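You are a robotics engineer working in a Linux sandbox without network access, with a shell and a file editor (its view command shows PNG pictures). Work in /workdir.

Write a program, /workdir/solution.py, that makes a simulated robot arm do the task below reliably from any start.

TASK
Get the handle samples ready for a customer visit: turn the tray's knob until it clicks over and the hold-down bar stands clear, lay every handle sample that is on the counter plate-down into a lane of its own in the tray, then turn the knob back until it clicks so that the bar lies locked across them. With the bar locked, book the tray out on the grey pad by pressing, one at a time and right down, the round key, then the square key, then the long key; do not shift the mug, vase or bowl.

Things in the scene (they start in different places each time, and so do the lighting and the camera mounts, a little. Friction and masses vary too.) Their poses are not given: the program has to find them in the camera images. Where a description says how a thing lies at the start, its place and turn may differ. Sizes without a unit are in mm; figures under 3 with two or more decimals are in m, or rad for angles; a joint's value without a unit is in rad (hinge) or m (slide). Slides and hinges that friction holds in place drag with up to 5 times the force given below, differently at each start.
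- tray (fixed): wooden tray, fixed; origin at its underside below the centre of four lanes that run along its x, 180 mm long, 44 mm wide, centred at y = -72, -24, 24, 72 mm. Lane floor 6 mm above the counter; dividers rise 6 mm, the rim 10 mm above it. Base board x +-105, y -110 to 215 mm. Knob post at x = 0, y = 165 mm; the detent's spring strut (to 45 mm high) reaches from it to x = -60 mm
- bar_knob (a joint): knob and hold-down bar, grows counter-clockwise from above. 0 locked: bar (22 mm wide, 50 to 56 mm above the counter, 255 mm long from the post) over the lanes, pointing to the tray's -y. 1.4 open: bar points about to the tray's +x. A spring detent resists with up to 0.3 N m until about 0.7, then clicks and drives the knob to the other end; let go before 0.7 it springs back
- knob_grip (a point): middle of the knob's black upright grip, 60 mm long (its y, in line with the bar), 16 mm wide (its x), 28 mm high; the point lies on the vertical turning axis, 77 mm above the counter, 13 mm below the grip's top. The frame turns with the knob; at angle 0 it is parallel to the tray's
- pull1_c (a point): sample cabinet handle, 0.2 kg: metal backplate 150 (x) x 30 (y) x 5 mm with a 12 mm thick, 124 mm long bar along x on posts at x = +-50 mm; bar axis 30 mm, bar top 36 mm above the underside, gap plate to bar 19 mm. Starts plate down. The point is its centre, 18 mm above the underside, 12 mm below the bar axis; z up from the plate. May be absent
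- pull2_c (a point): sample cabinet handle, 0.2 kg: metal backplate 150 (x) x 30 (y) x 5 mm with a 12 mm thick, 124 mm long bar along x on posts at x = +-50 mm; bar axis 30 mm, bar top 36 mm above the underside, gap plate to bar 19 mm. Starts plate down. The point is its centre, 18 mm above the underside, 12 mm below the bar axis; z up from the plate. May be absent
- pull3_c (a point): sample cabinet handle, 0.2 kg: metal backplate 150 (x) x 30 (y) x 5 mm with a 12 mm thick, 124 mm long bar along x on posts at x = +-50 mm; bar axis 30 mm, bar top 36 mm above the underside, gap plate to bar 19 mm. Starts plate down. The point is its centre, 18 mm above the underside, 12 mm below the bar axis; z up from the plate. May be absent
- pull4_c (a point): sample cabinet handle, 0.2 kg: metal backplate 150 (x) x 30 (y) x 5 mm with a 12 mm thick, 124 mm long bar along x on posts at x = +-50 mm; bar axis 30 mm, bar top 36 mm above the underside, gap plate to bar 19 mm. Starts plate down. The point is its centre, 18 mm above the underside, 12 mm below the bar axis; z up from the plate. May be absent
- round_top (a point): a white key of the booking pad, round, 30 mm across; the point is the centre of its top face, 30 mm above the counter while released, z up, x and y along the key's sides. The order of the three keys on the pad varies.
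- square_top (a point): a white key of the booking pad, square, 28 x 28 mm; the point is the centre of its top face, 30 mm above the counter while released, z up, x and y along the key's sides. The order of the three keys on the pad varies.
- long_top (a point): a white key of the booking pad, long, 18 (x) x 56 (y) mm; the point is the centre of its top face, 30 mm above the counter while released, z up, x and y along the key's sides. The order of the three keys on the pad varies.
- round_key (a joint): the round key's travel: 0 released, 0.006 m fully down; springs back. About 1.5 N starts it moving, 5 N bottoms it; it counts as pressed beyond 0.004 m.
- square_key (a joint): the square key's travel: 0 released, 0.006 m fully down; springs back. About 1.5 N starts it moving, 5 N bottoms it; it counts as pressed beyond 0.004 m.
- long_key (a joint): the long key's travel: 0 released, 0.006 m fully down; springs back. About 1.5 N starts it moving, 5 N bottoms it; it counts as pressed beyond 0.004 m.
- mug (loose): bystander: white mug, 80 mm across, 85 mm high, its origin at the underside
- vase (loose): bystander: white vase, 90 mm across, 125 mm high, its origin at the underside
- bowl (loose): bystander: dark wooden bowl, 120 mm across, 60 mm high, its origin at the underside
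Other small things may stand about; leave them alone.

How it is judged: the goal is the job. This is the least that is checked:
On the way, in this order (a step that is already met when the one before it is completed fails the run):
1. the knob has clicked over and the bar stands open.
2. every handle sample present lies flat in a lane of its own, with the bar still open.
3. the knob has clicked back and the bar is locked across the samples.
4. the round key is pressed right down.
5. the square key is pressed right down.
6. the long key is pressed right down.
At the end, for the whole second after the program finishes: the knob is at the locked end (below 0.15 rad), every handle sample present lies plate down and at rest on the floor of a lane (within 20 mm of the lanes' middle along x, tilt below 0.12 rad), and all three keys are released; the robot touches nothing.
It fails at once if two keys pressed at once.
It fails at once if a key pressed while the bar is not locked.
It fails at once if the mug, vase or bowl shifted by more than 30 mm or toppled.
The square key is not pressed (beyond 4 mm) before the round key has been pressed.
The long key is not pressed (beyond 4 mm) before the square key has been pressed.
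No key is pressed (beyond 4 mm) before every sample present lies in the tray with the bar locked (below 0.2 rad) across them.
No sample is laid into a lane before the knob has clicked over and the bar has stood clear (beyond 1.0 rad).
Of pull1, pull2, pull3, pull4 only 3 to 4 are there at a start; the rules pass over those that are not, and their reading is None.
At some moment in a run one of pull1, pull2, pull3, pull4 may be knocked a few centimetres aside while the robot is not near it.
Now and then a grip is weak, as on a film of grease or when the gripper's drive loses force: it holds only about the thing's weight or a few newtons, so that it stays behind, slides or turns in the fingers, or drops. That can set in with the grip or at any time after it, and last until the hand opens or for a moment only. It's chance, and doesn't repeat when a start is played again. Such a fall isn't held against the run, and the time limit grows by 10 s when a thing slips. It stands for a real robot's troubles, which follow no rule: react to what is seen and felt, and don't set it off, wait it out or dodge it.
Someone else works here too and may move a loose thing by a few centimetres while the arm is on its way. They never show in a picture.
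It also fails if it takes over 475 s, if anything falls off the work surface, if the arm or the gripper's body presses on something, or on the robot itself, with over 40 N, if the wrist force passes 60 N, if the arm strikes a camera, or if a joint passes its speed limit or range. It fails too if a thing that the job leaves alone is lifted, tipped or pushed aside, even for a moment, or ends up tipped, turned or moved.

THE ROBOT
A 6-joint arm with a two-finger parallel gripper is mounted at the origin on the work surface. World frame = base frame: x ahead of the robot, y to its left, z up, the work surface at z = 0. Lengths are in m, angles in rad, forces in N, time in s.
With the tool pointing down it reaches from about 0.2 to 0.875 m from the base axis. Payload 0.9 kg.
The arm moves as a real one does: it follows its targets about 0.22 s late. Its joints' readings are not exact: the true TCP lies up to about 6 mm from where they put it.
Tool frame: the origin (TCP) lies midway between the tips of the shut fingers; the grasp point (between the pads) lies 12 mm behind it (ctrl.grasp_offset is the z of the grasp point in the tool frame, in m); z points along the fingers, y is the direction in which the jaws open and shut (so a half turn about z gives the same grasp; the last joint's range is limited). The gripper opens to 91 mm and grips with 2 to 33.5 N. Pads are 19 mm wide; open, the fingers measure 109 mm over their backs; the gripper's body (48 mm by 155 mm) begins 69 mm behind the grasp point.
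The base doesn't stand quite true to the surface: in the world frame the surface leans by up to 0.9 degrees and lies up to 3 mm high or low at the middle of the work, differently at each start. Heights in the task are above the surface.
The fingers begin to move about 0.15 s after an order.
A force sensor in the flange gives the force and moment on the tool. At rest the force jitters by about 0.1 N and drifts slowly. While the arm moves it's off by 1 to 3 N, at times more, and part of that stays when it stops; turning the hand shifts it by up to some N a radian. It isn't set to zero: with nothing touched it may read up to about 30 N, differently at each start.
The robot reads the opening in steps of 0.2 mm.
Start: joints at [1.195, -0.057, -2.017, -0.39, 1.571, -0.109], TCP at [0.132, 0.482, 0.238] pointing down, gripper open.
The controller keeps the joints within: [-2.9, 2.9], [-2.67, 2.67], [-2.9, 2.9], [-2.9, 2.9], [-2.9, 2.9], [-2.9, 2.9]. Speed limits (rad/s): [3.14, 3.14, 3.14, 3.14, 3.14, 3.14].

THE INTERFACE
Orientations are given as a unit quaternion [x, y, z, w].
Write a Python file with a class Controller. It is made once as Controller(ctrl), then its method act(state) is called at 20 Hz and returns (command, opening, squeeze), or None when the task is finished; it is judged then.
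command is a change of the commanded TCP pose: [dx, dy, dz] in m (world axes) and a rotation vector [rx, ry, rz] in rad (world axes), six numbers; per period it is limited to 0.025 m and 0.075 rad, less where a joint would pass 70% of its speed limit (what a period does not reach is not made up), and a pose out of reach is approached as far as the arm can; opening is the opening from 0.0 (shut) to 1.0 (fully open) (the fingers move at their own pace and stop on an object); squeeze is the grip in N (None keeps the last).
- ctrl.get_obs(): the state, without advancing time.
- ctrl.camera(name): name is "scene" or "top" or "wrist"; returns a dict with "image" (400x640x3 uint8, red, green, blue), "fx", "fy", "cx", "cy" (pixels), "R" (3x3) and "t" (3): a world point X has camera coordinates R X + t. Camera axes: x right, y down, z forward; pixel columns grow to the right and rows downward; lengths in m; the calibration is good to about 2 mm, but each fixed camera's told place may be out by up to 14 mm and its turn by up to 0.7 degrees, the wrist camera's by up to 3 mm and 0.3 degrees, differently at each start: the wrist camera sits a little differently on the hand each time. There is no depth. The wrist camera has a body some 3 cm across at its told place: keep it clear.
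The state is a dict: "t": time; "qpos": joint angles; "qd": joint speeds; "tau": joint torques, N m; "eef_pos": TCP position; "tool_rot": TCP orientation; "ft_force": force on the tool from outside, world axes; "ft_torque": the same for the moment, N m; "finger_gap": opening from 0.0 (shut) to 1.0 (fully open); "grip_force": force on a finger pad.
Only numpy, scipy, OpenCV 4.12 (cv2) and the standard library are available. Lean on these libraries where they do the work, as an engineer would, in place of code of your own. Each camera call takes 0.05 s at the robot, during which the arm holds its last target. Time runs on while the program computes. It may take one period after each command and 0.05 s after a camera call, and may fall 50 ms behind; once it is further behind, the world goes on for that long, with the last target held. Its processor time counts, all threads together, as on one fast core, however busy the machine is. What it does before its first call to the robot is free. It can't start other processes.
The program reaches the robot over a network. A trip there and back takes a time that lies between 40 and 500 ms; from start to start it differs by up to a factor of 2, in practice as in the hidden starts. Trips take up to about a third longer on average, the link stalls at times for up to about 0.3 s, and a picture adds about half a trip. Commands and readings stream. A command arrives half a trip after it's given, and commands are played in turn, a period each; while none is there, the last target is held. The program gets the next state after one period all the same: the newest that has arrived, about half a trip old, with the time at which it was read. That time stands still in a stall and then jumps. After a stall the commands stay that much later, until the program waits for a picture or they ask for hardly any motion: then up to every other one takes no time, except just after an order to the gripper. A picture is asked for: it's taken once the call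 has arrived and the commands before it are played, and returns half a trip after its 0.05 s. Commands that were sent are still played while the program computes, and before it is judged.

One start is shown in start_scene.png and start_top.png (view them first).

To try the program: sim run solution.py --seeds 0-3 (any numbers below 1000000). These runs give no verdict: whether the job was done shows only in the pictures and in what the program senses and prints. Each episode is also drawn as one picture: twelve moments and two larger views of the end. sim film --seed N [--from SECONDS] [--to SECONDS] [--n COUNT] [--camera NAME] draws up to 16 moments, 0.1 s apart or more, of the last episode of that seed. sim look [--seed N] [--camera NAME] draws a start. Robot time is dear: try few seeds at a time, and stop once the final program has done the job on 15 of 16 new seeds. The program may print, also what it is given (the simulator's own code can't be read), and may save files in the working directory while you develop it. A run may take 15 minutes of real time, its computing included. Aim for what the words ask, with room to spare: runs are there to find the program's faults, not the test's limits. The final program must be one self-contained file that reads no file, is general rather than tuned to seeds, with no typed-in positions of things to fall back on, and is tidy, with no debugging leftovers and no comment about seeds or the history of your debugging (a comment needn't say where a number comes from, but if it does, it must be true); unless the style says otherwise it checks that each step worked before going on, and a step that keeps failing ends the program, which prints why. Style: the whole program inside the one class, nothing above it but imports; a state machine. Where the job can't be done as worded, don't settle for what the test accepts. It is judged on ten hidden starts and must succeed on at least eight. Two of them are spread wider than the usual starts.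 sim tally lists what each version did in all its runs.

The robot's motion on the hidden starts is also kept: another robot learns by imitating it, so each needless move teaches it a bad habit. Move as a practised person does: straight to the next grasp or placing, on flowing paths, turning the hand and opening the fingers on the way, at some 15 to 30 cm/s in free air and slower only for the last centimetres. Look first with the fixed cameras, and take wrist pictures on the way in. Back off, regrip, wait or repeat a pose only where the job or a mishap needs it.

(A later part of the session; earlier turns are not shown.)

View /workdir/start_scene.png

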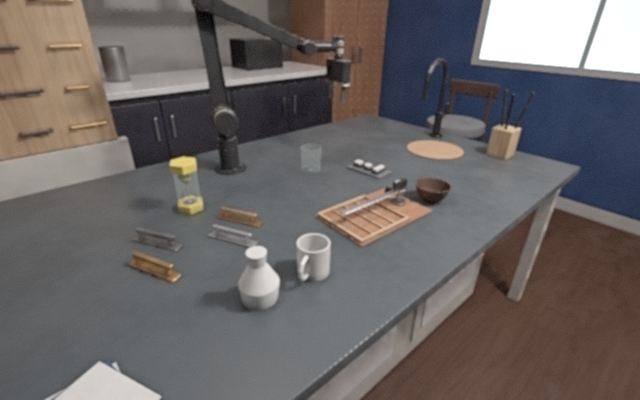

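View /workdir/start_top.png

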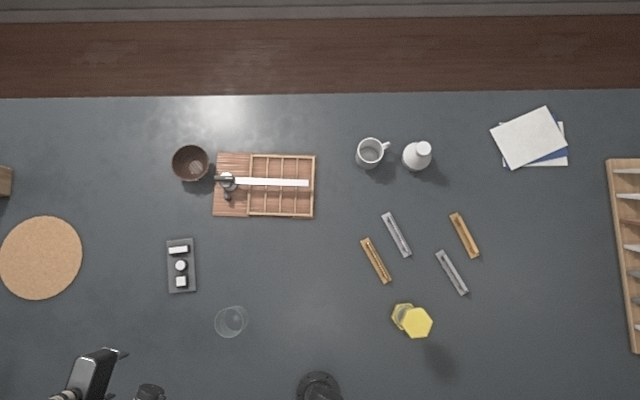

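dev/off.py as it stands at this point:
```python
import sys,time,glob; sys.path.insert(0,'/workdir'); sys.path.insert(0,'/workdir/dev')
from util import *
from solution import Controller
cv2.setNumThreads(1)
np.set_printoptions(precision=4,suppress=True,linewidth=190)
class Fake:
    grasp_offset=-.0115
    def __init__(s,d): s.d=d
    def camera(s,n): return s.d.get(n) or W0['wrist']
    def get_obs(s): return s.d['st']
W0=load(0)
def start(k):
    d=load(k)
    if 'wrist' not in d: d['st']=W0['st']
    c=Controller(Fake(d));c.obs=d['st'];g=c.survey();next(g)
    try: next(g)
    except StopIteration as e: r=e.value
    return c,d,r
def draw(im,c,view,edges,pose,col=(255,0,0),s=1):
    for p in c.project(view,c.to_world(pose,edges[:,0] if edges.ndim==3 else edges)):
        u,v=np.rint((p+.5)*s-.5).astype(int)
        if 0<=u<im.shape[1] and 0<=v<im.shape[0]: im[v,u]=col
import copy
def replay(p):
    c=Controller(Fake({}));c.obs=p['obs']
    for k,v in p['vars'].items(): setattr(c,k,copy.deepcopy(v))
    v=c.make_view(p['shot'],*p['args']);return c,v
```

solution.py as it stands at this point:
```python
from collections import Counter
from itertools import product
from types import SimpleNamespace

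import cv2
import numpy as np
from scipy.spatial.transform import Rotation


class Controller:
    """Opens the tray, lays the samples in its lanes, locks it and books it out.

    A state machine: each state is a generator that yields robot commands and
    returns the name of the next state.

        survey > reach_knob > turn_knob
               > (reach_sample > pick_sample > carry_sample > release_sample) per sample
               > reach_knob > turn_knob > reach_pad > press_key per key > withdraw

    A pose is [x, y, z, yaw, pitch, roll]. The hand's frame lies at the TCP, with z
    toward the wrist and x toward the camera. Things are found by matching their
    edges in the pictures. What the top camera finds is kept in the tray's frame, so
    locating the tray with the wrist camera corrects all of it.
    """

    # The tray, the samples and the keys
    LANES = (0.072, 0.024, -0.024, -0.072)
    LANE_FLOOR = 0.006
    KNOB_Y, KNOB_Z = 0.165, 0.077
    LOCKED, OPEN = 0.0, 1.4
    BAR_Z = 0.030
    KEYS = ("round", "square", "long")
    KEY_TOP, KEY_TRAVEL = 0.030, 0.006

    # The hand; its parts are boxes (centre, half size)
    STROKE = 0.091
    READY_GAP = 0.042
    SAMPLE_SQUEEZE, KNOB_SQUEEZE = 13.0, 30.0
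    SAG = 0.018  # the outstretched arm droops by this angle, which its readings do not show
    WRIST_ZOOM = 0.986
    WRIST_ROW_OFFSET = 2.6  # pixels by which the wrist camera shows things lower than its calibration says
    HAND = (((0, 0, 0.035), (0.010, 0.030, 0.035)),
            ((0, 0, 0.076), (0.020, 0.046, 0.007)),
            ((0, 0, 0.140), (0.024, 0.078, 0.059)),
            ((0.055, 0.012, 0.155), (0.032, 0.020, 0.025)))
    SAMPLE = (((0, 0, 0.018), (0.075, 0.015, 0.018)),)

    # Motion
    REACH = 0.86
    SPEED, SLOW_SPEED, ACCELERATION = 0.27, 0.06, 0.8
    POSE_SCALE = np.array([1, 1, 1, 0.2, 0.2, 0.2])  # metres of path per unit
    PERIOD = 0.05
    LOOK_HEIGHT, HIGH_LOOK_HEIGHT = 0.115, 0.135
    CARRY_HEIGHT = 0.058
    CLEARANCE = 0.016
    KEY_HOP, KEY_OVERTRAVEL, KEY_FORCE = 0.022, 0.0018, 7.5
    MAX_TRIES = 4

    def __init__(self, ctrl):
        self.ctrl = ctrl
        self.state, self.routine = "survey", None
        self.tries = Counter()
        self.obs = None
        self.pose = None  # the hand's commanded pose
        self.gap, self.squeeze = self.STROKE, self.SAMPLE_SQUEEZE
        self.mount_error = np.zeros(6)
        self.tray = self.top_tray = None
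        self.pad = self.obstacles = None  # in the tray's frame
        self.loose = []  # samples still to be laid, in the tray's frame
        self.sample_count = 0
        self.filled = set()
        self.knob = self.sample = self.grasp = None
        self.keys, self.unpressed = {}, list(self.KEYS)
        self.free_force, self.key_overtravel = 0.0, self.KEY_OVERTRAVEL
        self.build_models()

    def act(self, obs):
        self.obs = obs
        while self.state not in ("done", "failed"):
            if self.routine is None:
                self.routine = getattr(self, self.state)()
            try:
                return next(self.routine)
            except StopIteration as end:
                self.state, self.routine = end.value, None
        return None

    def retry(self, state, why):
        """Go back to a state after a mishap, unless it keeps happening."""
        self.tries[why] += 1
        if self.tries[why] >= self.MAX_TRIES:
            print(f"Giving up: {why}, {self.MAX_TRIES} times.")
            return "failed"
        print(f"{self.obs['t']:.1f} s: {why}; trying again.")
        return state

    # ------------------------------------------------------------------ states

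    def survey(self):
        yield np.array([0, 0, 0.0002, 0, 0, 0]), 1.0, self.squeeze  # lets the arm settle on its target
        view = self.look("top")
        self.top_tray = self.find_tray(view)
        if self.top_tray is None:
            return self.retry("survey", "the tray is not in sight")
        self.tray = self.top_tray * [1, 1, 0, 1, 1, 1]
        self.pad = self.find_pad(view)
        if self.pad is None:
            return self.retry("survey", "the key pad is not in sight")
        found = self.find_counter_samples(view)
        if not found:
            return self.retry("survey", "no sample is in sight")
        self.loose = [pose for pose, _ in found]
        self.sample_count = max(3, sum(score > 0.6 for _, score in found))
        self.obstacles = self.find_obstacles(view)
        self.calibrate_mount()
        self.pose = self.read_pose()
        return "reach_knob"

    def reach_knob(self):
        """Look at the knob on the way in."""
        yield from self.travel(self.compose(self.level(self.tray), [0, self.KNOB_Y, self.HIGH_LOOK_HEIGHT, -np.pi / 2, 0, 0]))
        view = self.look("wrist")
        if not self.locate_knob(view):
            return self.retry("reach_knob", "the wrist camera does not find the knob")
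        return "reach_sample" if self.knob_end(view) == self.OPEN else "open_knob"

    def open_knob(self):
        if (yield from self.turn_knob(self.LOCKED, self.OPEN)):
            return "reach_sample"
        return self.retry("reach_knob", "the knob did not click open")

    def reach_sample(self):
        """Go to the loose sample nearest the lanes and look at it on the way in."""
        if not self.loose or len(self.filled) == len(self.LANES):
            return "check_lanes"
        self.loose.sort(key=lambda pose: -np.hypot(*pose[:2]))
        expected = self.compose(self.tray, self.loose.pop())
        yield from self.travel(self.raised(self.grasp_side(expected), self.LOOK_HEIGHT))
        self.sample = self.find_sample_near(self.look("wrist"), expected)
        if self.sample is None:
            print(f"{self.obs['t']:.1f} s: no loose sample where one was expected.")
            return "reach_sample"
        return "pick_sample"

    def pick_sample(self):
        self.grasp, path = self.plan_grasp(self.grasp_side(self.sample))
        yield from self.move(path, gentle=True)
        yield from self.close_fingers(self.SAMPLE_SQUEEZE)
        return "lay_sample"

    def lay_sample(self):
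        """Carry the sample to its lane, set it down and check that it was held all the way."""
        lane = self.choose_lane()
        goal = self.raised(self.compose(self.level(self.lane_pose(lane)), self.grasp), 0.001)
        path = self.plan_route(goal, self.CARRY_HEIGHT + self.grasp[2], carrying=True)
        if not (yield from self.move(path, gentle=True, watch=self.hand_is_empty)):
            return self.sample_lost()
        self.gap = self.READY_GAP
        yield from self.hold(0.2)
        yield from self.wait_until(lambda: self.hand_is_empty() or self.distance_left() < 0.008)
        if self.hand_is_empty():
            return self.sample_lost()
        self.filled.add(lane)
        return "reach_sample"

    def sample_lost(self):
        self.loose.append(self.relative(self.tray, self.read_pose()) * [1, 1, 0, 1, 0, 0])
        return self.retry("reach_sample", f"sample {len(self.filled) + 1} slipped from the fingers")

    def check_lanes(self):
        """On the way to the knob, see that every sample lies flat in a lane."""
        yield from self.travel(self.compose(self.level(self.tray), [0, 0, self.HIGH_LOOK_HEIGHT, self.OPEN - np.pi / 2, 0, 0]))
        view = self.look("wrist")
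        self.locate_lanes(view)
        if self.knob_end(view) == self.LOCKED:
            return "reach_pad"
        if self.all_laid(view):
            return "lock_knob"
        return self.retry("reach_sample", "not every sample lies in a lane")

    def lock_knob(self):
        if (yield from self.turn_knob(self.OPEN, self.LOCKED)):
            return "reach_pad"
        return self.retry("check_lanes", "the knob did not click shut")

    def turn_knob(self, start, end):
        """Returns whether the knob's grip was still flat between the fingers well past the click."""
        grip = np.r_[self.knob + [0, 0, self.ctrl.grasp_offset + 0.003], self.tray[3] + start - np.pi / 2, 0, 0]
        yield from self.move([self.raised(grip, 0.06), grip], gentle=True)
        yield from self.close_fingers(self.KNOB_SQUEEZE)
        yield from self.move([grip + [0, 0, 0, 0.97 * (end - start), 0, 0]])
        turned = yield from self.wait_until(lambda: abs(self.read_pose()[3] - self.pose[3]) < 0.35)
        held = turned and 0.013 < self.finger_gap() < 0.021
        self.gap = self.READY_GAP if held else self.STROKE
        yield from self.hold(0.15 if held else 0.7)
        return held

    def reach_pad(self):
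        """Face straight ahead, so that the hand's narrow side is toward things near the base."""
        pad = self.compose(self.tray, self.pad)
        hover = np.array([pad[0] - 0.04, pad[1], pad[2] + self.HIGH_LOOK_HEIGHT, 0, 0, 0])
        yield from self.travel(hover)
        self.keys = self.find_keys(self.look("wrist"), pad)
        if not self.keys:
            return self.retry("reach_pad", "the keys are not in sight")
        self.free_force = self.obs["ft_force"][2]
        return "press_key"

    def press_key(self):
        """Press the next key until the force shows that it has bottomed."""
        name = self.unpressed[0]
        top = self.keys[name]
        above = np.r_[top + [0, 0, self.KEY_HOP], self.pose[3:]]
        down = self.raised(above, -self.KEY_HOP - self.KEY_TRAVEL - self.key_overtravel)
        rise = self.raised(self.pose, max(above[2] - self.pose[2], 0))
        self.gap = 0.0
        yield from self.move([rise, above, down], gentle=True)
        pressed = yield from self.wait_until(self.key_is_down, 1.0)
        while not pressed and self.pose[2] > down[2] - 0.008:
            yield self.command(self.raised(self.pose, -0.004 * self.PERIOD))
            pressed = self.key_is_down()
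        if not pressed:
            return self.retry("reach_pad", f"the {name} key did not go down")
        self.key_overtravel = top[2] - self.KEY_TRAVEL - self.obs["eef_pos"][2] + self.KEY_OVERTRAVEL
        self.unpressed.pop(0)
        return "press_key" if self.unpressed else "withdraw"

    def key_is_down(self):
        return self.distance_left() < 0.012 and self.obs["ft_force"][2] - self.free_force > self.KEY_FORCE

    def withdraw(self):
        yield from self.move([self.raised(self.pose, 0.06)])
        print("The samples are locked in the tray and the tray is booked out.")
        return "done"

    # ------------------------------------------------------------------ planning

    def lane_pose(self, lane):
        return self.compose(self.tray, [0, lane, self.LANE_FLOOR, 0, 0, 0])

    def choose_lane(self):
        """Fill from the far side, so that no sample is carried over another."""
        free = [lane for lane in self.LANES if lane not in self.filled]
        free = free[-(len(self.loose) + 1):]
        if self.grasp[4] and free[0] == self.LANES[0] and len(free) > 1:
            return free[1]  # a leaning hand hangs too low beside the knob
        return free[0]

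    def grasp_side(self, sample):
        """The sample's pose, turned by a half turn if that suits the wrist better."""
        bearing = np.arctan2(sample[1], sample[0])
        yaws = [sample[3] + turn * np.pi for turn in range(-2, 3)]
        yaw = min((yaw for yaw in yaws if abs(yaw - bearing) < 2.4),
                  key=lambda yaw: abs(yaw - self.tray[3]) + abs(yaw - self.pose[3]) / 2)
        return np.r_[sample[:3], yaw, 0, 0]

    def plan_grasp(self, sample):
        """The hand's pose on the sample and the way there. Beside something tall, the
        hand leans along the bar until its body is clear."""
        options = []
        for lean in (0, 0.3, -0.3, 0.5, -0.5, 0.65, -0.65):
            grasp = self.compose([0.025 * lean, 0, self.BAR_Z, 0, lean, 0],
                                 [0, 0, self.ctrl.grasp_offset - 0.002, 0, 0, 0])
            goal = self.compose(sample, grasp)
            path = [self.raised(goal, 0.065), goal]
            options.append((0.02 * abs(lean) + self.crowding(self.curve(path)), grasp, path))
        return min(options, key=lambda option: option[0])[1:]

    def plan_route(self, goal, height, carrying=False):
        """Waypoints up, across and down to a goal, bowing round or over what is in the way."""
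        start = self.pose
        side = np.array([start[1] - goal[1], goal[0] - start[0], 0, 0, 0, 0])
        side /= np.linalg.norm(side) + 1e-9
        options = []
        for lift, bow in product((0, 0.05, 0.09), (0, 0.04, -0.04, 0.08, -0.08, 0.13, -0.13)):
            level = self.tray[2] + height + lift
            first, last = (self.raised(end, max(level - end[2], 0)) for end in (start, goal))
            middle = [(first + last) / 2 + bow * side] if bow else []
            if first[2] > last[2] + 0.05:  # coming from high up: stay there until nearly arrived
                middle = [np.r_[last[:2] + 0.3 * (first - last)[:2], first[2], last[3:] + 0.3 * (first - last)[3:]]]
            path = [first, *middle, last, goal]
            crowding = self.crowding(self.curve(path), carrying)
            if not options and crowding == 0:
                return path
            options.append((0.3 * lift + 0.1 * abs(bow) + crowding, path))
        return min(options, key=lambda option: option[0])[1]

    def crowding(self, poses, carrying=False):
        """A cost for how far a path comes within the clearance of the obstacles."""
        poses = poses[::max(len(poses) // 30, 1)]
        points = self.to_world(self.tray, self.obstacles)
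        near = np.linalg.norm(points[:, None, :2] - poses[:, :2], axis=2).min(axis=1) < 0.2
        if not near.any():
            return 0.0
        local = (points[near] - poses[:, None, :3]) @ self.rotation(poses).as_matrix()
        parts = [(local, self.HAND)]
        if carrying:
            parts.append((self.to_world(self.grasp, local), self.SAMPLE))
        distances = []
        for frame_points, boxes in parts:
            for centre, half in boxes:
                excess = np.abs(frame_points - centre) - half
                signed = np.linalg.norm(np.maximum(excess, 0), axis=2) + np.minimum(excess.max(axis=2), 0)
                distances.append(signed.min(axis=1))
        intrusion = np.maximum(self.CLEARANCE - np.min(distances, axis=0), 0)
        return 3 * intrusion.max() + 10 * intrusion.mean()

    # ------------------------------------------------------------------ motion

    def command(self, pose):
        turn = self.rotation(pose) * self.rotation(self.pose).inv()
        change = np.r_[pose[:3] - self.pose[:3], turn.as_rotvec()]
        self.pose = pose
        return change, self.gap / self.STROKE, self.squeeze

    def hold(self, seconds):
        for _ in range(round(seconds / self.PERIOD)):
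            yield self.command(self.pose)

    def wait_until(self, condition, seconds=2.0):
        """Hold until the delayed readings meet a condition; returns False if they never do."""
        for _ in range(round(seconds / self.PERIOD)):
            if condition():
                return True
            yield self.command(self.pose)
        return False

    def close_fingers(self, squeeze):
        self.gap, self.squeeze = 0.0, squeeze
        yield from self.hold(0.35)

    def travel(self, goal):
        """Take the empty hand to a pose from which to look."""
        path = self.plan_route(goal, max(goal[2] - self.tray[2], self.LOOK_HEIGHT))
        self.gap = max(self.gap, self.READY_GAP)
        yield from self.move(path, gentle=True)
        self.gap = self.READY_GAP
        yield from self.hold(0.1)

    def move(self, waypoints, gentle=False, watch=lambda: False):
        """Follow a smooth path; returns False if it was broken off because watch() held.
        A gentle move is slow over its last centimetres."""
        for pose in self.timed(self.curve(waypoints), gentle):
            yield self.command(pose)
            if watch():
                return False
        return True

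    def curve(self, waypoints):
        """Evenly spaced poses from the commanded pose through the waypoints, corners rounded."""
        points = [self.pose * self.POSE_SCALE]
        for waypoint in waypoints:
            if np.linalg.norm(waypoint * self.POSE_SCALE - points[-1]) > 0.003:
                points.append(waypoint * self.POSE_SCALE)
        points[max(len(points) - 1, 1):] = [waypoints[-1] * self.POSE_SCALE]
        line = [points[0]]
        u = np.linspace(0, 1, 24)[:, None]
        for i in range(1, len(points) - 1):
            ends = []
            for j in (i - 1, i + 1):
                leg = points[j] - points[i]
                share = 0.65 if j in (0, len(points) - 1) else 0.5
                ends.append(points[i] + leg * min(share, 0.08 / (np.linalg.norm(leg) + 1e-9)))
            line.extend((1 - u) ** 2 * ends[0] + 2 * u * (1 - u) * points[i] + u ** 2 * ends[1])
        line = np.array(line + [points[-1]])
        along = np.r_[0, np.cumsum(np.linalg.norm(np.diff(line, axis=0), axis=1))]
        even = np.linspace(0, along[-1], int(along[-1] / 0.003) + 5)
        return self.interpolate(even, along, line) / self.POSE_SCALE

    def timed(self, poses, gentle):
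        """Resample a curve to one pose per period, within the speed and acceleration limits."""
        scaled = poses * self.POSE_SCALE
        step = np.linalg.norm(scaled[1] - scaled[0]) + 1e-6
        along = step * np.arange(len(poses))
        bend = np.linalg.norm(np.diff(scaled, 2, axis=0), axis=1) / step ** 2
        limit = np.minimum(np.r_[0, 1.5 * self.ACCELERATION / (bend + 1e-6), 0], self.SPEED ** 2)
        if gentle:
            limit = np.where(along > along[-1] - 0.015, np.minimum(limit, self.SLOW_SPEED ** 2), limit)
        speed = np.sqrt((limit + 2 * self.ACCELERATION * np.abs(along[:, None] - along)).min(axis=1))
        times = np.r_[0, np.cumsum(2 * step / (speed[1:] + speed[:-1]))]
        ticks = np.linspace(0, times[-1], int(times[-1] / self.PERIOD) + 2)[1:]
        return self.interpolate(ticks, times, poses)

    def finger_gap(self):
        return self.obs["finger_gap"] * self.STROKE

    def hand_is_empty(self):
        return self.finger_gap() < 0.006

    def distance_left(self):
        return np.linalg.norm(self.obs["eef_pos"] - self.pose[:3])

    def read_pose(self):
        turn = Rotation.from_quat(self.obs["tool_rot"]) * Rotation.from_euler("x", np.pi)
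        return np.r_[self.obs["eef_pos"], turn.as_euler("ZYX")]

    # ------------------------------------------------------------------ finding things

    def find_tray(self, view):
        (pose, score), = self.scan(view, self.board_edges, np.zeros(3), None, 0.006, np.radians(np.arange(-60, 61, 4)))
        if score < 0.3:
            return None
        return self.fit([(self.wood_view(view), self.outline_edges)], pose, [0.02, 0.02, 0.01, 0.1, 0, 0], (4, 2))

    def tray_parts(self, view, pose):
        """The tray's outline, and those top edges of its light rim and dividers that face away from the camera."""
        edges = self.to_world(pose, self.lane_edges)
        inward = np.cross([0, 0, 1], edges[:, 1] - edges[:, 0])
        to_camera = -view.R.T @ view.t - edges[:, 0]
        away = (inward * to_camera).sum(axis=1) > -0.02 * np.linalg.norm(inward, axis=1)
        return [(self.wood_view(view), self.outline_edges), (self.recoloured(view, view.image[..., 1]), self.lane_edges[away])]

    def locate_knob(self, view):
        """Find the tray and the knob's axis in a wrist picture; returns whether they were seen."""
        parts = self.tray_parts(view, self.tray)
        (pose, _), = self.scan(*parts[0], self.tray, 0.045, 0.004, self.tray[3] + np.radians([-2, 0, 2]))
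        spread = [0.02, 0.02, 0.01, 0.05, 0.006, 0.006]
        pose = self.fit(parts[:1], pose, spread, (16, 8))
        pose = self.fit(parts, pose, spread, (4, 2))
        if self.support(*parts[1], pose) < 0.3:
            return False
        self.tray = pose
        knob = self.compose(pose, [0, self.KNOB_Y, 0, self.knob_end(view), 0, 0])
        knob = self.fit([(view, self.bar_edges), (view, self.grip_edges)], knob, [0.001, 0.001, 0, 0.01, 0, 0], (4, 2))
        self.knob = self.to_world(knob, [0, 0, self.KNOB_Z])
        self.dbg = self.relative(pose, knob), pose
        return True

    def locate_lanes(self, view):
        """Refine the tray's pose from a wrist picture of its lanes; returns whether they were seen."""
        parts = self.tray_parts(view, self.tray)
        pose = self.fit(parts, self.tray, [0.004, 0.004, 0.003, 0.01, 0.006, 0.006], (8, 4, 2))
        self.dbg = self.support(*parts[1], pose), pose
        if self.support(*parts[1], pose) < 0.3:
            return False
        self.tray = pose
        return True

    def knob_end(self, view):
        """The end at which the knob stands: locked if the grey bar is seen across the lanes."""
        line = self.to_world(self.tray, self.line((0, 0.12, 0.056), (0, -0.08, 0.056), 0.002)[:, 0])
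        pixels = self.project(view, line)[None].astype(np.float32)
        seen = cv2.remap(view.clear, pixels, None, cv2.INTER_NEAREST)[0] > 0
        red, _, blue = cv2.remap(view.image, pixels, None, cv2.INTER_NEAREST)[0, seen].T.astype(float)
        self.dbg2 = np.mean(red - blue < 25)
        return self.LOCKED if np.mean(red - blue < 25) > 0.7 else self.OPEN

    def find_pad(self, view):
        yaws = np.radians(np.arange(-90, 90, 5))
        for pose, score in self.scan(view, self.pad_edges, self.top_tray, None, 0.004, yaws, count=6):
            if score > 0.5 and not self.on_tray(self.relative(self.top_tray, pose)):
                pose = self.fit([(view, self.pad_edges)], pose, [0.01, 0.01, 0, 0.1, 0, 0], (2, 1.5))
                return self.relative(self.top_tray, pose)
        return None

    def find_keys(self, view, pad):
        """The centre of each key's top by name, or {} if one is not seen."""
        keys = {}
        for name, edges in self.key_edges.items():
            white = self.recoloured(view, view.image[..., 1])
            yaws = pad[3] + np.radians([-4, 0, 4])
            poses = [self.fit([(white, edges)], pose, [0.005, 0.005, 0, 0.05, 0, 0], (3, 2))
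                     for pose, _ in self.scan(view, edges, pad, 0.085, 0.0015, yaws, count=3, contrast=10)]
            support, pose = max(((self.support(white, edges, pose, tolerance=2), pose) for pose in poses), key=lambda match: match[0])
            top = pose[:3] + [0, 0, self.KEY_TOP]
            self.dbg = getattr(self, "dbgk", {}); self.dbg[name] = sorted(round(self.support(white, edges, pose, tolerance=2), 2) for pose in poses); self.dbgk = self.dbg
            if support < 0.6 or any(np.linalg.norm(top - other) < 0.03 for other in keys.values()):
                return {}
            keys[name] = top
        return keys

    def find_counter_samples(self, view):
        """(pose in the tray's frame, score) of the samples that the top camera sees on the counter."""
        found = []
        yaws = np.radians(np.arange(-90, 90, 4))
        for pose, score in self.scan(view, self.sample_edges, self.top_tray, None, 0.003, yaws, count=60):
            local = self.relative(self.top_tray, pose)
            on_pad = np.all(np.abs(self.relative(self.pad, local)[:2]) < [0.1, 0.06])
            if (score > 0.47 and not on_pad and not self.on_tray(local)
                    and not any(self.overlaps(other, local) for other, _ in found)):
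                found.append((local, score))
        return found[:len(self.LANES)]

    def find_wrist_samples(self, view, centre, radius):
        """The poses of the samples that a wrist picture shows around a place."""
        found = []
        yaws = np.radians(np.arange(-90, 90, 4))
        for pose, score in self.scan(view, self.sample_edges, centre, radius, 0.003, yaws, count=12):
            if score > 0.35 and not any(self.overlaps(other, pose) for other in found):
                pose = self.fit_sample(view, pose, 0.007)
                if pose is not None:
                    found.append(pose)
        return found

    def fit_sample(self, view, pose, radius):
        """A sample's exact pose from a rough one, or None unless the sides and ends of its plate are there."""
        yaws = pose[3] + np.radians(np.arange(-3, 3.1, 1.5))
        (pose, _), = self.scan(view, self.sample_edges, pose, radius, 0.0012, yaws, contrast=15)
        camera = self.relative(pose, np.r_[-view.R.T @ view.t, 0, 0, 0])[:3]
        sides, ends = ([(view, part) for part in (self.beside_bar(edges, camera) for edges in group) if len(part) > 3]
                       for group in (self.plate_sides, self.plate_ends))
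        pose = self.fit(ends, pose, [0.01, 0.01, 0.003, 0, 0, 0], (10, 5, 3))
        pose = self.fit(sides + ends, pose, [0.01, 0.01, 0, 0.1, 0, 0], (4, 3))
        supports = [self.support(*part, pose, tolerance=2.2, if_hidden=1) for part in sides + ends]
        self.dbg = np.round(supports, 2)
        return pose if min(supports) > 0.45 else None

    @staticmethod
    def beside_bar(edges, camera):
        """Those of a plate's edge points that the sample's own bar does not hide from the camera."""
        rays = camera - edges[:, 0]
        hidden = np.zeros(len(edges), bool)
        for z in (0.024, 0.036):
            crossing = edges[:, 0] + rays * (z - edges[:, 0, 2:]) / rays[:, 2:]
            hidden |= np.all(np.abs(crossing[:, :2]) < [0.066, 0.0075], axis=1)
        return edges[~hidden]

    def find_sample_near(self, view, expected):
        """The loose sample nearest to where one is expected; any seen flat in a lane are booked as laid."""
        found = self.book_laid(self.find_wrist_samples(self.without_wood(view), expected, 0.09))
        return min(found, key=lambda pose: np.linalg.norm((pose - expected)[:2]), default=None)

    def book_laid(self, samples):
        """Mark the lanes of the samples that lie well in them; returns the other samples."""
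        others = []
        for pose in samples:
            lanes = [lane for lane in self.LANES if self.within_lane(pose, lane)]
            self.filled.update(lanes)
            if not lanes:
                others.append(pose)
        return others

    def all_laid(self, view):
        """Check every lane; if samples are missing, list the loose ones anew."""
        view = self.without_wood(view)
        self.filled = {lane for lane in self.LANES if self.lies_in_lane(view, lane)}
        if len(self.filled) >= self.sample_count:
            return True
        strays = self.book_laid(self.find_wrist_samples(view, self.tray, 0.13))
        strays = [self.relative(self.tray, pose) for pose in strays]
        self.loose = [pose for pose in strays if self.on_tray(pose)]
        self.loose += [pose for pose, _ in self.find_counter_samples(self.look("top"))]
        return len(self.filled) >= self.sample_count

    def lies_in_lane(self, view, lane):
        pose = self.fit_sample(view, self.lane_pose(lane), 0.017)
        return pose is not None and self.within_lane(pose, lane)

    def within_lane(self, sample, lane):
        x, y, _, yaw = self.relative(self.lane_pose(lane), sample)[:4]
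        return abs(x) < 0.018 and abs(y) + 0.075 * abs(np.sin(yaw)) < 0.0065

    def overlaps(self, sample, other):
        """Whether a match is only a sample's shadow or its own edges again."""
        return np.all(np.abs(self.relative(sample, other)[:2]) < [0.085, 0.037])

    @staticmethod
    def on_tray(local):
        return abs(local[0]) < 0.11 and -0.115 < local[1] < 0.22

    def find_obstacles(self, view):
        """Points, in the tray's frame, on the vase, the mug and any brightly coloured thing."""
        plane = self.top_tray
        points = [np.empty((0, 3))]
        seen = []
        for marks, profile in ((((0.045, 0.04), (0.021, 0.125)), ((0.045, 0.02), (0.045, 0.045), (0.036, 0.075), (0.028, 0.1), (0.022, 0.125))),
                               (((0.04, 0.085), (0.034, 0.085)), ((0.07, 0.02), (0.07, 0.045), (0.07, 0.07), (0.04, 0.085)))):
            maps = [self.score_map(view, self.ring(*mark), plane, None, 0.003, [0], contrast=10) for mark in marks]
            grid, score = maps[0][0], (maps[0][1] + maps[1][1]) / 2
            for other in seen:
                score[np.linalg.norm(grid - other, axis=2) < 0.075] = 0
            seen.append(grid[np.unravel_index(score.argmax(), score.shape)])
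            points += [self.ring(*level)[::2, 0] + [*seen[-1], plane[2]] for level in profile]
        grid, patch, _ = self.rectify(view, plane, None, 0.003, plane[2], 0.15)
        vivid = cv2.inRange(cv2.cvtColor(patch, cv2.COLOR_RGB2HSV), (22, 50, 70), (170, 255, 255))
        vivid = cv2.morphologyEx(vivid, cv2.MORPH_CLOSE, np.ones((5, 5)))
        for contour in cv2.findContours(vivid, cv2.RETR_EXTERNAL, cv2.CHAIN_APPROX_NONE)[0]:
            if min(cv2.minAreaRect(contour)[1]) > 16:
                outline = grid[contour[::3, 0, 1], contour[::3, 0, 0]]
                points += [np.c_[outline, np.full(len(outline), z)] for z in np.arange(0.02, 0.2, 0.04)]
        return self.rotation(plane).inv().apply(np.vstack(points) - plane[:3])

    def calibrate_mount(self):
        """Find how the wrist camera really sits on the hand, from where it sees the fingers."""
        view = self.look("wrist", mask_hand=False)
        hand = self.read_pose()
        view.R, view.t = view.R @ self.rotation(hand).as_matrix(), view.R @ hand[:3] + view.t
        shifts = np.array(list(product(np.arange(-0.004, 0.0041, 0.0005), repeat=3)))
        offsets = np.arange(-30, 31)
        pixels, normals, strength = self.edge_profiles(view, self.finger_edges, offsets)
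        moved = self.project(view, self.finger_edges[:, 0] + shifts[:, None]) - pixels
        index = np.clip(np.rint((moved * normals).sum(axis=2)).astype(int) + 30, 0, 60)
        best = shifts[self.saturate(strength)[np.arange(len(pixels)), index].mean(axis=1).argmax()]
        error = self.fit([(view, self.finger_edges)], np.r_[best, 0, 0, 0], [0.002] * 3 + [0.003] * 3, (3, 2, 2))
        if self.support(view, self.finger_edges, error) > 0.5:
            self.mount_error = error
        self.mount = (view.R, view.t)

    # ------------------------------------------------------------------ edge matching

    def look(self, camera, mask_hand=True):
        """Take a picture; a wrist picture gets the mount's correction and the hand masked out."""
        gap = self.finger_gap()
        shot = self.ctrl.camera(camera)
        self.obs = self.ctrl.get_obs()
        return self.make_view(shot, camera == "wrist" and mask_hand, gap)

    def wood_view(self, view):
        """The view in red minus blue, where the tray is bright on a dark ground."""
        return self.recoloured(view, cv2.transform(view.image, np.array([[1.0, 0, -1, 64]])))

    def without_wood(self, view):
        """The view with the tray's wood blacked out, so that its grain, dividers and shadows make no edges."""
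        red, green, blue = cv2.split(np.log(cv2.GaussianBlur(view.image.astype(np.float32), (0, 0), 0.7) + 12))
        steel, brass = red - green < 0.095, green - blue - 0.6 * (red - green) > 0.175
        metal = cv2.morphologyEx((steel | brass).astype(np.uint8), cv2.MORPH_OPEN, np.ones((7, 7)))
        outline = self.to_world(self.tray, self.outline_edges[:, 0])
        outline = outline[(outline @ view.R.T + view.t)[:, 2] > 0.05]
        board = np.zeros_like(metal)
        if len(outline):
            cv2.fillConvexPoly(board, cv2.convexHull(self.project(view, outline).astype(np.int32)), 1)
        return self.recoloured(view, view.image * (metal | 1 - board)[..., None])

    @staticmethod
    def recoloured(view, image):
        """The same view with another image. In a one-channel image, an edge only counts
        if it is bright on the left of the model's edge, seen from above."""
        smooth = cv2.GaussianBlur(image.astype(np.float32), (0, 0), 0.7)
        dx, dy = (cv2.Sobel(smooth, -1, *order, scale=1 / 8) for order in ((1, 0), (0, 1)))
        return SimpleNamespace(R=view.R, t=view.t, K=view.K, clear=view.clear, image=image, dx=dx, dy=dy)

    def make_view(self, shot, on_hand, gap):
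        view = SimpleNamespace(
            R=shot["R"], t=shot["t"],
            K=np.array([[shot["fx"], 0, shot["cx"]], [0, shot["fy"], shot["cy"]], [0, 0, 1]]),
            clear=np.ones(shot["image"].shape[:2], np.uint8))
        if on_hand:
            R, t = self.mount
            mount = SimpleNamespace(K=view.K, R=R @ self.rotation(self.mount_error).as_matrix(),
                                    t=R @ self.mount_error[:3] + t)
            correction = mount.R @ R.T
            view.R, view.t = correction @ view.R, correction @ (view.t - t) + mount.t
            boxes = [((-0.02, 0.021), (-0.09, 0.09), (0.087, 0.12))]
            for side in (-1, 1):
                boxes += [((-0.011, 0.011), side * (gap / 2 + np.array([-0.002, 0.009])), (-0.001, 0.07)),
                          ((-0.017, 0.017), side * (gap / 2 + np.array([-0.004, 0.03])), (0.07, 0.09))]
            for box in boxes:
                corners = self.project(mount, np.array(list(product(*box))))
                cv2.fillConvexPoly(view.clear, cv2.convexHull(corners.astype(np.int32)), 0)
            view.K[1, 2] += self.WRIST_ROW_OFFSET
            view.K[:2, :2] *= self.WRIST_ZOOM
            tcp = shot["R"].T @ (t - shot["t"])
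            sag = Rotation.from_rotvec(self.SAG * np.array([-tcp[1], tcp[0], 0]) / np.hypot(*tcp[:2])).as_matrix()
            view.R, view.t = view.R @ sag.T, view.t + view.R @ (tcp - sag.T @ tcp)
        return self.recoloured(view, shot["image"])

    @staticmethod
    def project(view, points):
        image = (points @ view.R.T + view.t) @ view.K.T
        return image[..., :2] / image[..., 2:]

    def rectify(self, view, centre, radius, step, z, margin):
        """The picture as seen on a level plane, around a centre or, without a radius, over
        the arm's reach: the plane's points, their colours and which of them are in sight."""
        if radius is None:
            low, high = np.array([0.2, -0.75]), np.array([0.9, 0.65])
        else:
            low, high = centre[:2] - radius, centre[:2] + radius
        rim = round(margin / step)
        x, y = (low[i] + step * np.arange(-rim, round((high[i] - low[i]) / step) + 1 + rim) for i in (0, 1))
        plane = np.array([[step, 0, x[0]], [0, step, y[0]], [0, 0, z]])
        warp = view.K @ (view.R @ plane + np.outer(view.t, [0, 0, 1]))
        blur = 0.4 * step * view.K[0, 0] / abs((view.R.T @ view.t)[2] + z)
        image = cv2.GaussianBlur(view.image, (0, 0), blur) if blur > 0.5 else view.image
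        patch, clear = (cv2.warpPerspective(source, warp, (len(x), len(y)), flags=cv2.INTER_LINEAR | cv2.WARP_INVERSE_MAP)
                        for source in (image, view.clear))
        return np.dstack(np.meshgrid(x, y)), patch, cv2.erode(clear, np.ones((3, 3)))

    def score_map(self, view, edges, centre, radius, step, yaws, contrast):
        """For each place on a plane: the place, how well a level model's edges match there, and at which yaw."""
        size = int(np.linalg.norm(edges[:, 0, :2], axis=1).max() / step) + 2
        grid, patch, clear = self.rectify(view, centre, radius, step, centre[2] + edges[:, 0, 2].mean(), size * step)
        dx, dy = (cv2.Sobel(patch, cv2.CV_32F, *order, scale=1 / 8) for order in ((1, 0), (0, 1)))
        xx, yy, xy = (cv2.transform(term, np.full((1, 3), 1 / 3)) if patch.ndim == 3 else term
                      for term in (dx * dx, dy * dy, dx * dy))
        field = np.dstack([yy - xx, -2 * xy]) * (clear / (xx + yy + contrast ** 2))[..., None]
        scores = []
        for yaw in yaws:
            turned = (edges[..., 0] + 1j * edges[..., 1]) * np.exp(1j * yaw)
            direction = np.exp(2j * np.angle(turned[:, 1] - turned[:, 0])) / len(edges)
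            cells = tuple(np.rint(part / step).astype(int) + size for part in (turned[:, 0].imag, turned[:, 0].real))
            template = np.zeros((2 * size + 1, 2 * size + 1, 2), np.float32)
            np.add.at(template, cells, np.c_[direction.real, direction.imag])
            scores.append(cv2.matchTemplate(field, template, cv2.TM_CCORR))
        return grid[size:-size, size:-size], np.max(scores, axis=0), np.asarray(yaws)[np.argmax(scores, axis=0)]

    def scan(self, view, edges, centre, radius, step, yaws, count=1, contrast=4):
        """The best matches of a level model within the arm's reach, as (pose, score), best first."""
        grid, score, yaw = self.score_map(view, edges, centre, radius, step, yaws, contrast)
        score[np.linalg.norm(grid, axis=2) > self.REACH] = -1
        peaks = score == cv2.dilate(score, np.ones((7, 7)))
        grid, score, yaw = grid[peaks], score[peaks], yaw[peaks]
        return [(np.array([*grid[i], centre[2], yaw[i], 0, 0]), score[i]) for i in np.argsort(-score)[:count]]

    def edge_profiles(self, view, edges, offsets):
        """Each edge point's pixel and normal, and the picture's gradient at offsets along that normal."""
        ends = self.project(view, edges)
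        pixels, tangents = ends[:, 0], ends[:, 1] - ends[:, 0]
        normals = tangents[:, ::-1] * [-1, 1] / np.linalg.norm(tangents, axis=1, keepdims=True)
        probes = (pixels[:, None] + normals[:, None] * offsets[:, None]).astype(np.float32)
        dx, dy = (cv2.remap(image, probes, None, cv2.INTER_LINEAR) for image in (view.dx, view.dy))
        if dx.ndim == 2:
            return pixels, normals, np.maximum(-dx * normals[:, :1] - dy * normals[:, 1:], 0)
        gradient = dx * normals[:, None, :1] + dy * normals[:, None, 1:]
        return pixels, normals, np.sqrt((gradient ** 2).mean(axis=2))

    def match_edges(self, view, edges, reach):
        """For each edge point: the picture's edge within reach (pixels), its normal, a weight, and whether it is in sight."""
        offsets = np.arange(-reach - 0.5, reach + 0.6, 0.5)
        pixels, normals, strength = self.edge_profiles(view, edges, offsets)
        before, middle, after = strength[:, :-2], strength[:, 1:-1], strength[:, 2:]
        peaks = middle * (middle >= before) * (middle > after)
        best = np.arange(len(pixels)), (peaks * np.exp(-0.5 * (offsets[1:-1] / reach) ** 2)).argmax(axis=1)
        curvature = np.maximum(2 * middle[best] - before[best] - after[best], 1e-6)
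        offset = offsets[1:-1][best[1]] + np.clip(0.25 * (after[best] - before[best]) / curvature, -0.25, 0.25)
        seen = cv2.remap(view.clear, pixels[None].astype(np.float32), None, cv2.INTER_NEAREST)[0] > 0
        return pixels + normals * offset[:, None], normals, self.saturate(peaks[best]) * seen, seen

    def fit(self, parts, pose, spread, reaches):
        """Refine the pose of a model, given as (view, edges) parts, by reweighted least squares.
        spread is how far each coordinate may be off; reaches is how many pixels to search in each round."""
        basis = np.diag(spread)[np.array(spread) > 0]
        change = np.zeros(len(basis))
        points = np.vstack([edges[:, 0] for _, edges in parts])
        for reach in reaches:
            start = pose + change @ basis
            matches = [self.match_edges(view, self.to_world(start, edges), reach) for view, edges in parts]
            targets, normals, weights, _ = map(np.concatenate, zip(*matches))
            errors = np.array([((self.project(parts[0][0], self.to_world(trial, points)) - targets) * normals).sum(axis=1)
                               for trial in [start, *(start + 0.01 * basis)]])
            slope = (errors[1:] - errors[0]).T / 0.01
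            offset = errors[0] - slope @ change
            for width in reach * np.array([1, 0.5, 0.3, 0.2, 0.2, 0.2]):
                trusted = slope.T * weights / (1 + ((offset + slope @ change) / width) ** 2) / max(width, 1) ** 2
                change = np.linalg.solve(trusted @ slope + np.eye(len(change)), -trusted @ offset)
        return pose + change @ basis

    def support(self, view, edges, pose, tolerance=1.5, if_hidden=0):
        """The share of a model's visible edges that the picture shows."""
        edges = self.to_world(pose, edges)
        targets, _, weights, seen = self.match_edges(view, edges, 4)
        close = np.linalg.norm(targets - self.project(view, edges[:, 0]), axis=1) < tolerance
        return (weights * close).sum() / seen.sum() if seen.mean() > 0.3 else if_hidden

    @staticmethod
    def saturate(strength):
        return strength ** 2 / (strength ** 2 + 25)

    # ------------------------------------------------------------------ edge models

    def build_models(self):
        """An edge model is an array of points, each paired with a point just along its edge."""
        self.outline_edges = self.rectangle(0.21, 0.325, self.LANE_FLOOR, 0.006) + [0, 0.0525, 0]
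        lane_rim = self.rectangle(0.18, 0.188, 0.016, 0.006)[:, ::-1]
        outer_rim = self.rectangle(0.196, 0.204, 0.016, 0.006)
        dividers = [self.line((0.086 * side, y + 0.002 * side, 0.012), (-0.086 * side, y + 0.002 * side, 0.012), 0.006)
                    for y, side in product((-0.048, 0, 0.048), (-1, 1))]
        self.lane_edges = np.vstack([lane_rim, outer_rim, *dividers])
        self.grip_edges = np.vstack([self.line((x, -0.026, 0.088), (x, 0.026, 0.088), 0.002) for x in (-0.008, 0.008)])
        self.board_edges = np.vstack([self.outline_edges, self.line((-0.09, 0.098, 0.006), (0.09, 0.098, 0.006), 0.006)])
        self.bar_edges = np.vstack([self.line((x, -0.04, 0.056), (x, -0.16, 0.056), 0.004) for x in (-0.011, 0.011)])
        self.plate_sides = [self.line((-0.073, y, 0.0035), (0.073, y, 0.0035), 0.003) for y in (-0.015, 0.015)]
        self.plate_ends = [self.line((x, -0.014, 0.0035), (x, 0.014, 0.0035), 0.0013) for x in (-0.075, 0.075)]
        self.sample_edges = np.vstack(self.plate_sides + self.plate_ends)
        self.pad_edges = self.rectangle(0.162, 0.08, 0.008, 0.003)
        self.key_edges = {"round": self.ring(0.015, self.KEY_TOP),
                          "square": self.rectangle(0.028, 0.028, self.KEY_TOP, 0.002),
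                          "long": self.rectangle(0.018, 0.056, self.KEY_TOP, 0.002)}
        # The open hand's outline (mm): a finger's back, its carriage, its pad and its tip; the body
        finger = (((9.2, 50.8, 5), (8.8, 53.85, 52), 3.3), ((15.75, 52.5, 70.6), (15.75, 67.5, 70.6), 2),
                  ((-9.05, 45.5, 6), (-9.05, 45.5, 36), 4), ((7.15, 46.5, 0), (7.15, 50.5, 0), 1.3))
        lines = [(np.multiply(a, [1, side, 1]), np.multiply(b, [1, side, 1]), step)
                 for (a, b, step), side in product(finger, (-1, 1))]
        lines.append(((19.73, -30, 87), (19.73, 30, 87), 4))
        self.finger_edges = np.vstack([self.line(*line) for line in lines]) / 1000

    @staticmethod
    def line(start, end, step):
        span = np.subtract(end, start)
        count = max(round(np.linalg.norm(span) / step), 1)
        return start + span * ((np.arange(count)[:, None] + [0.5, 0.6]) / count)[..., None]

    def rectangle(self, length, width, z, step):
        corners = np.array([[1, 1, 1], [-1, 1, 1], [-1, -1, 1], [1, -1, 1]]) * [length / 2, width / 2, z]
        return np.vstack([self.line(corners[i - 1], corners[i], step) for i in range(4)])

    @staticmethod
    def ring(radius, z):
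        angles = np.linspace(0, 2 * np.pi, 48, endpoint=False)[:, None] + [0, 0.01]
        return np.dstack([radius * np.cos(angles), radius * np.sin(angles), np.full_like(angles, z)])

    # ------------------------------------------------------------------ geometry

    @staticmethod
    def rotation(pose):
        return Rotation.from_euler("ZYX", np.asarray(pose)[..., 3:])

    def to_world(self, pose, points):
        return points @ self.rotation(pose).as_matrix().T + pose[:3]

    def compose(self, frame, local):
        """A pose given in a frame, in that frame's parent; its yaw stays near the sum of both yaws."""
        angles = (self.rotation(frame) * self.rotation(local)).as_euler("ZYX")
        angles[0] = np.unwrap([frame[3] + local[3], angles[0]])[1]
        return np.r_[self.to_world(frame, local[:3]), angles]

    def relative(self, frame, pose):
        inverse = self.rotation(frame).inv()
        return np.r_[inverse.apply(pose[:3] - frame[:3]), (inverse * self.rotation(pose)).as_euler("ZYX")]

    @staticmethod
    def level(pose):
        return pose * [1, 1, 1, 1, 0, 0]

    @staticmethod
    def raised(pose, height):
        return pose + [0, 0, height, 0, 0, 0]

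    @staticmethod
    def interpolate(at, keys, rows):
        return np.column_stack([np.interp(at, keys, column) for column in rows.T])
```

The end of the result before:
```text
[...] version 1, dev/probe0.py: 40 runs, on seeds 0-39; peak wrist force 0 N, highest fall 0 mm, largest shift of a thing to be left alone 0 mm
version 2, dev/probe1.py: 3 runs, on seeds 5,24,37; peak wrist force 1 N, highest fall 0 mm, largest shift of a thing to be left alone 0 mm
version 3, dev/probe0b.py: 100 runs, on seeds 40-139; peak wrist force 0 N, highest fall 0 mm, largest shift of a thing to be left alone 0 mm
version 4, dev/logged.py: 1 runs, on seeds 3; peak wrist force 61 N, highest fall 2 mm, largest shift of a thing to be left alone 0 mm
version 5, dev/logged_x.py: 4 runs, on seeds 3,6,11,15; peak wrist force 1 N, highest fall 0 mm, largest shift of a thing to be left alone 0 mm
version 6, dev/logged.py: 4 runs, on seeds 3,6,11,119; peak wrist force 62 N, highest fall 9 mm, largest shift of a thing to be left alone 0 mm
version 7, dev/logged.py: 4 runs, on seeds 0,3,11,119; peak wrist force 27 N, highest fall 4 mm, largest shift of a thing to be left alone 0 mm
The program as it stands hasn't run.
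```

```bash
cd /workdir && python3 - <<'P'
s=open('solution.py').read()
def rep(a,b):
    global s
    assert s.count(a)==1,(a,s.count(a))
    s=s.replace(a,b)
rep('''        if len(self.filled) >= self.sample_count:
            return True
        strays = self.book_laid(self.find_wrist_samples(view, self.tray, 0.13))
        strays = [self.relative(self.tray, pose) for pose in strays]
        self.loose = [pose for pose in strays if self.on_tray(pose)]
        self.loose += [pose for pose, _ in self.find_counter_samples(self.look("top"))]
        return len(self.filled) >= self.sample_count
''','''        if len(self.filled) >= self.sample_count:
            return True
        strays = self.book_laid(self.find_wrist_samples(view, self.tray, 0.13))
        strays = [self.relative(self.tray, pose) for pose in strays]
        missing = self.sample_count - len(self.filled)
        if len(strays) < missing:
            strays += [pose for pose, _ in self.find_counter_samples(self.look("top"))
                       if not any(self.overlaps(stray, pose) for stray in strays)]
        self.loose = strays[:max(missing, 0)]
        return missing <= 0
''')
rep('''pose is not None and self.within_lane(pose, lane)

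    def within_lane(self, sample, lane):
        x, y, _, yaw = self.relative(self.lane_pose(lane), sample)[:4]
        return abs(x) < 0.018 and abs(y) + 0.075 * abs(np.sin(yaw)) < 0.0065
''','''pose is not None and self.within_lane(pose, lane)

    def within_lane(self, sample, lane):
        """Whether the plate is between the lane's walls, to within what the camera can tell."""
        x, y, _, yaw = self.relative(self.lane_pose(lane), sample)[:4]
        return abs(x) < 0.018 and abs(y) + 0.075 * abs(np.sin(yaw)) < 0.009
''')
rep("score > 0.47 and","score > 0.5 and")
rep("SAG = 0.018","SAG = 0.021")
rep("WRIST_ROW_OFFSET = 2.6","WRIST_ROW_OFFSET = 3.3")
rep('''        self.grasp, path = self.plan_grasp(self.grasp_side(self.sample))
''','''        self.grasp, path = self.plan_grasp(self.grasp_side(self.sample))
        if self.on_tray(self.relative(self.tray, self.sample)):
            self.gap = self.NARROW_GAP
''')
rep("READY_GAP = 0.042","READY_GAP, NARROW_GAP = 0.042, 0.030")
open('solution.py','w').write(s)
P
cat dev/t_top.py dev/t_l.py dev/t_key.py dev/t_s.py dev/util.py
```

```text
from off import *
from multiprocessing import Pool
def one(k):
    t=time.process_time();c,d,r=start(k);t=time.process_time()-t
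    v=c.look('top');im=v.image.copy()
    if r!='reach_knob': return f'{k} {r}',im[90:370,100:540]
    draw(im,c,v,c.tray_edges,c.tray,(0,0,255));draw(im,c,v,c.pad_edges,c.compose(c.tray,c.pad))
    for h in c.loose: draw(im,c,v,c.sample_edges,c.compose(c.tray,h))
    draw(im,c,v,c.obstacles,c.tray,(0,255,0));cv2.putText(im,str(k),(105,110),0,.6,(0,255,255))
    return f'{k} {t:.2f}s z={c.tray[2]*1e3:.0f} {[round(float(s),2) for _,s in c.find_counter_samples(v)]} {c.mount_error*1e3 if k<40 else ""}',im[90:370,100:540]
with Pool(4) as p: R=p.map(one,range(140))
for s,_ in R: print(s)
for b in range(5): save(f'../m{b+1}.png',grid([r[1] for r in R[28*b:28*b+28]],4))
from off import *
out=[]
for k in sys.argv[1:]:
    L,P=readlog(k);n=0
    for i,p in enumerate(P):
        if p['state'] in('lay_sample','check_lanes') and p['args'][0] and n<2:
            n+=1
            c,v=replay(p);t0=c.tray.copy();ok=c.locate_lanes(v);im=v.image.copy();draw(im,c,v,c.lane_edges,c.tray,(0,0,255))
            print(k,i,p['state'],ok,(c.tray-t0)[:4]*1e3,round(c.dbg[0],2),c.dbg[1][4:]*1e3,c.knob_end(v),{a:round(float(b),2) for a,b in c.dbg2.items()})
            if p['state']=='check_lanes':
                v=c.without_wood(v);im=v.image.copy();draw(im,c,v,c.lane_edges,c.tray,(0,0,255));f=c.fit_sample
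                def g(view,pose,*a):
                    r=f(view,pose,*a);draw(im,c,v,c.sample_edges,pose if r is None else r,(255,0,0) if r is None else (0,255,0));print('    ',c.dbg,None if r is None else c.relative(c.lane_pose(l),r)[:4]*1e3);return r
                c.fit_sample=g
                for l in c.LANES: c.lies_in_lane(v,l)
            out.append(cv2.resize(im[:350,60:580],None,fx=1.8,fy=1.8,interpolation=cv2.INTER_CUBIC))
save('../m1.png',grid(out[:4],2));save('../m2.png',grid(out[4:8],2))
from off import *
import itertools
np.set_printoptions(precision=1)
for k in sys.argv[1:]:
    L,P=readlog(k);f0=None
    print(k,end=': ')
    for s,g in itertools.groupby(L,lambda r:r[0]):
        g=list(g)
        if 'knob' in s and 'reach' not in s:
            F=np.array([r[1]['ft_force']-g[3][1]['ft_force'] for r in g]);print(s,F[-25],F[-1],end=' ')
    print()
    p=[p for p in P if p['state']=='reach_pad'][0];c,v=replay(p);pad=c.compose(c.tray,c.pad);ks=c.find_keys(v,pad)
    K=[r for r in L if r[0] in('press_key','withdraw')];f0=K[3][1]['ft_force'][2]
    for n,t in ks:
        R=np.array([(r[1]['eef_pos'][2]*1e3,r[1]['ft_force'][2]-f0,r[1]['t']) for r in K if np.linalg.norm(r[1]['eef_pos'][:2]-t[:2])<.006]);R=R[:R[:,0].argmin()+1];R=R[R[:,0]<t[2]*1e3+5]
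        q=c.fit([(v,c.key_edges[n])],np.r_[t-[0,0,.03],pad[3:]],[.005,.005,.02,.05,0,0],(3,2,2))
        print('  ',n,'est',round(t[2]*1e3,1),'own',round(q[2]*1e3+30,1),'z@F',[(f,round(float(R[np.argmax(R[:,1]>f),0]),1)) for f in(1.2,2,3,4,5,6,8,12) if R[:,1].max()>f],'max',round(R[:,1].max(),1),round(R[-1,0],1))
    c0,v0=replay(P[2]);c0.locate_knob(v0);print('   plane',(c0.compose(c0.dbg[1],c.pad)[2]+.03)*1e3,'padfit',(c.fit([(v,c.pad_edges)],pad,[.01,.01,.02,.05,0,0],(12,8,4,2))[2]+.03)*1e3)
from off import *
np.set_printoptions(precision=1)
out=[]
for k in sys.argv[1:]:
    L,P=readlog(k);n=0
    for i,p in enumerate(P):
        if p['state']=='check_lanes': break
        if p['state']=='reach_sample':
            c,v=replay(p);c0,v0=replay(P[2]);c0.locate_knob(v0)
            e=c.pose.copy();e[2]=c.tray[2];t=time.process_time()
            f=c.fit_sample;D=[]
            def g(view,pose,*a):
                r=f(view,pose,*a);D.append((r is not None,float(min(c.dbg))));return r
            c.fit_sample=g
            h=c.find_sample_near(v,e);t=time.process_time()-t;im=v.image.copy()
            if h is None: print(k,i,None,D)
            else:
                f(v,h,.002);draw(im,c,v,c.sample_edges,h);print(k,i,'d',(h-e)[:3]*1e3,'z',round(h[2]*1e3,1),'plane',round(c0.relative(c0.dbg[1],h)[2]*1e3,1),c.dbg*100,D,f'{t:.2f}')
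            out.append(im[50:350,250:450])
save('../m2.png',cv2.resize(grid(out,7),None,fx=1.4,fy=1.4,interpolation=cv2.INTER_CUBIC))
import numpy as np, cv2, pickle
def load(k): return pickle.load(open(f'/workdir/data/start_{k:03d}.pkl','rb'))
def K(c): return np.array([[c['fx'],0,c['cx']],[0,c['fy'],c['cy']],[0,0,1]])
def rect(c,z,x1,y1,res,w,h):
    # pixel (u,v) -> world (x1 - v res, y1 - u res)
    A=np.array([[0,-res,x1],[-res,0,y1],[0,0,z]])
    H=K(c)@(c['R']@A+np.outer(c['t'],[0,0,1]))
    return cv2.warpPerspective(c['image'],H,(w,h),flags=cv2.INTER_CUBIC|cv2.WARP_INVERSE_MAP)
def save(n,im): cv2.imwrite(n,im[...,::-1] if im.ndim==3 else im)
def grid(L,n):
    L=list(L)
    while len(L)%n: L.append(np.zeros_like(L[0]))
    return np.vstack([np.hstack(L[i:i+n]) for i in range(0,len(L),n)])
def readlog(k):
    L,P=[],[]
    with open(f'/workdir/logs/{k}.pkl','rb') as f:
        while True:
            try: a,b=pickle.load(f)
            except EOFError: return L,P
            L+=a;P+=b
```

```bash
cd /workdir && python3 - <<'P'
s=open('solution.py').read()
a='''        self.filled.add(lane)
'''
assert s.count(a)==1
s=s.replace(a,a+'''        self.sample_count = max(self.sample_count, len(self.filled))
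''')
open('solution.py','w').write(s)
P
cat > dev/t_top.py <<'P'
from off import *
from multiprocessing import Pool
def one(k):
    t=time.process_time();c,d,r=start(k);t=time.process_time()-t
    v=c.look('top');im=v.image.copy()
    if r!='reach_knob': return f'{k} {r}',im[90:370,100:540]
    T=c.top_tray
    draw(im,c,v,c.outline_edges,T,(0,0,255));draw(im,c,v,c.pad_edges,c.compose(T,c.pad))
    for h in c.loose: draw(im,c,v,c.sample_edges,c.compose(T,h))
    draw(im,c,v,c.obstacles,T,(0,255,0));cv2.putText(im,str(k),(105,110),0,.6,(0,255,255))
    yaws=np.radians(np.arange(-90,90,4));F=[]
    for pose,score in c.scan(v,c.sample_edges,T,None,0.003,yaws,count=60):
        l=c.relative(T,pose)
        if not np.all(np.abs(c.relative(c.pad,l)[:2])<[.1,.06]) and not c.on_tray(l) and not any(c.overlaps(o,l) for o,_ in F): F.append((l,score))
    return f'{k} {t:.2f}s z={T[2]*1e3:.0f} {[round(float(s),2) for _,s in F[:5]]}',im[90:370,100:540]
with Pool(4) as p: R=p.map(one,range(140))
for s,_ in R: print(s)
for b in range(5): save(f'../m{b+1}.png',grid([r[1] for r in R[28*b:28*b+28]],4))
P
cd dev && python3 t_top.py | column -c 200
```

```text
bash: column: command not found
```

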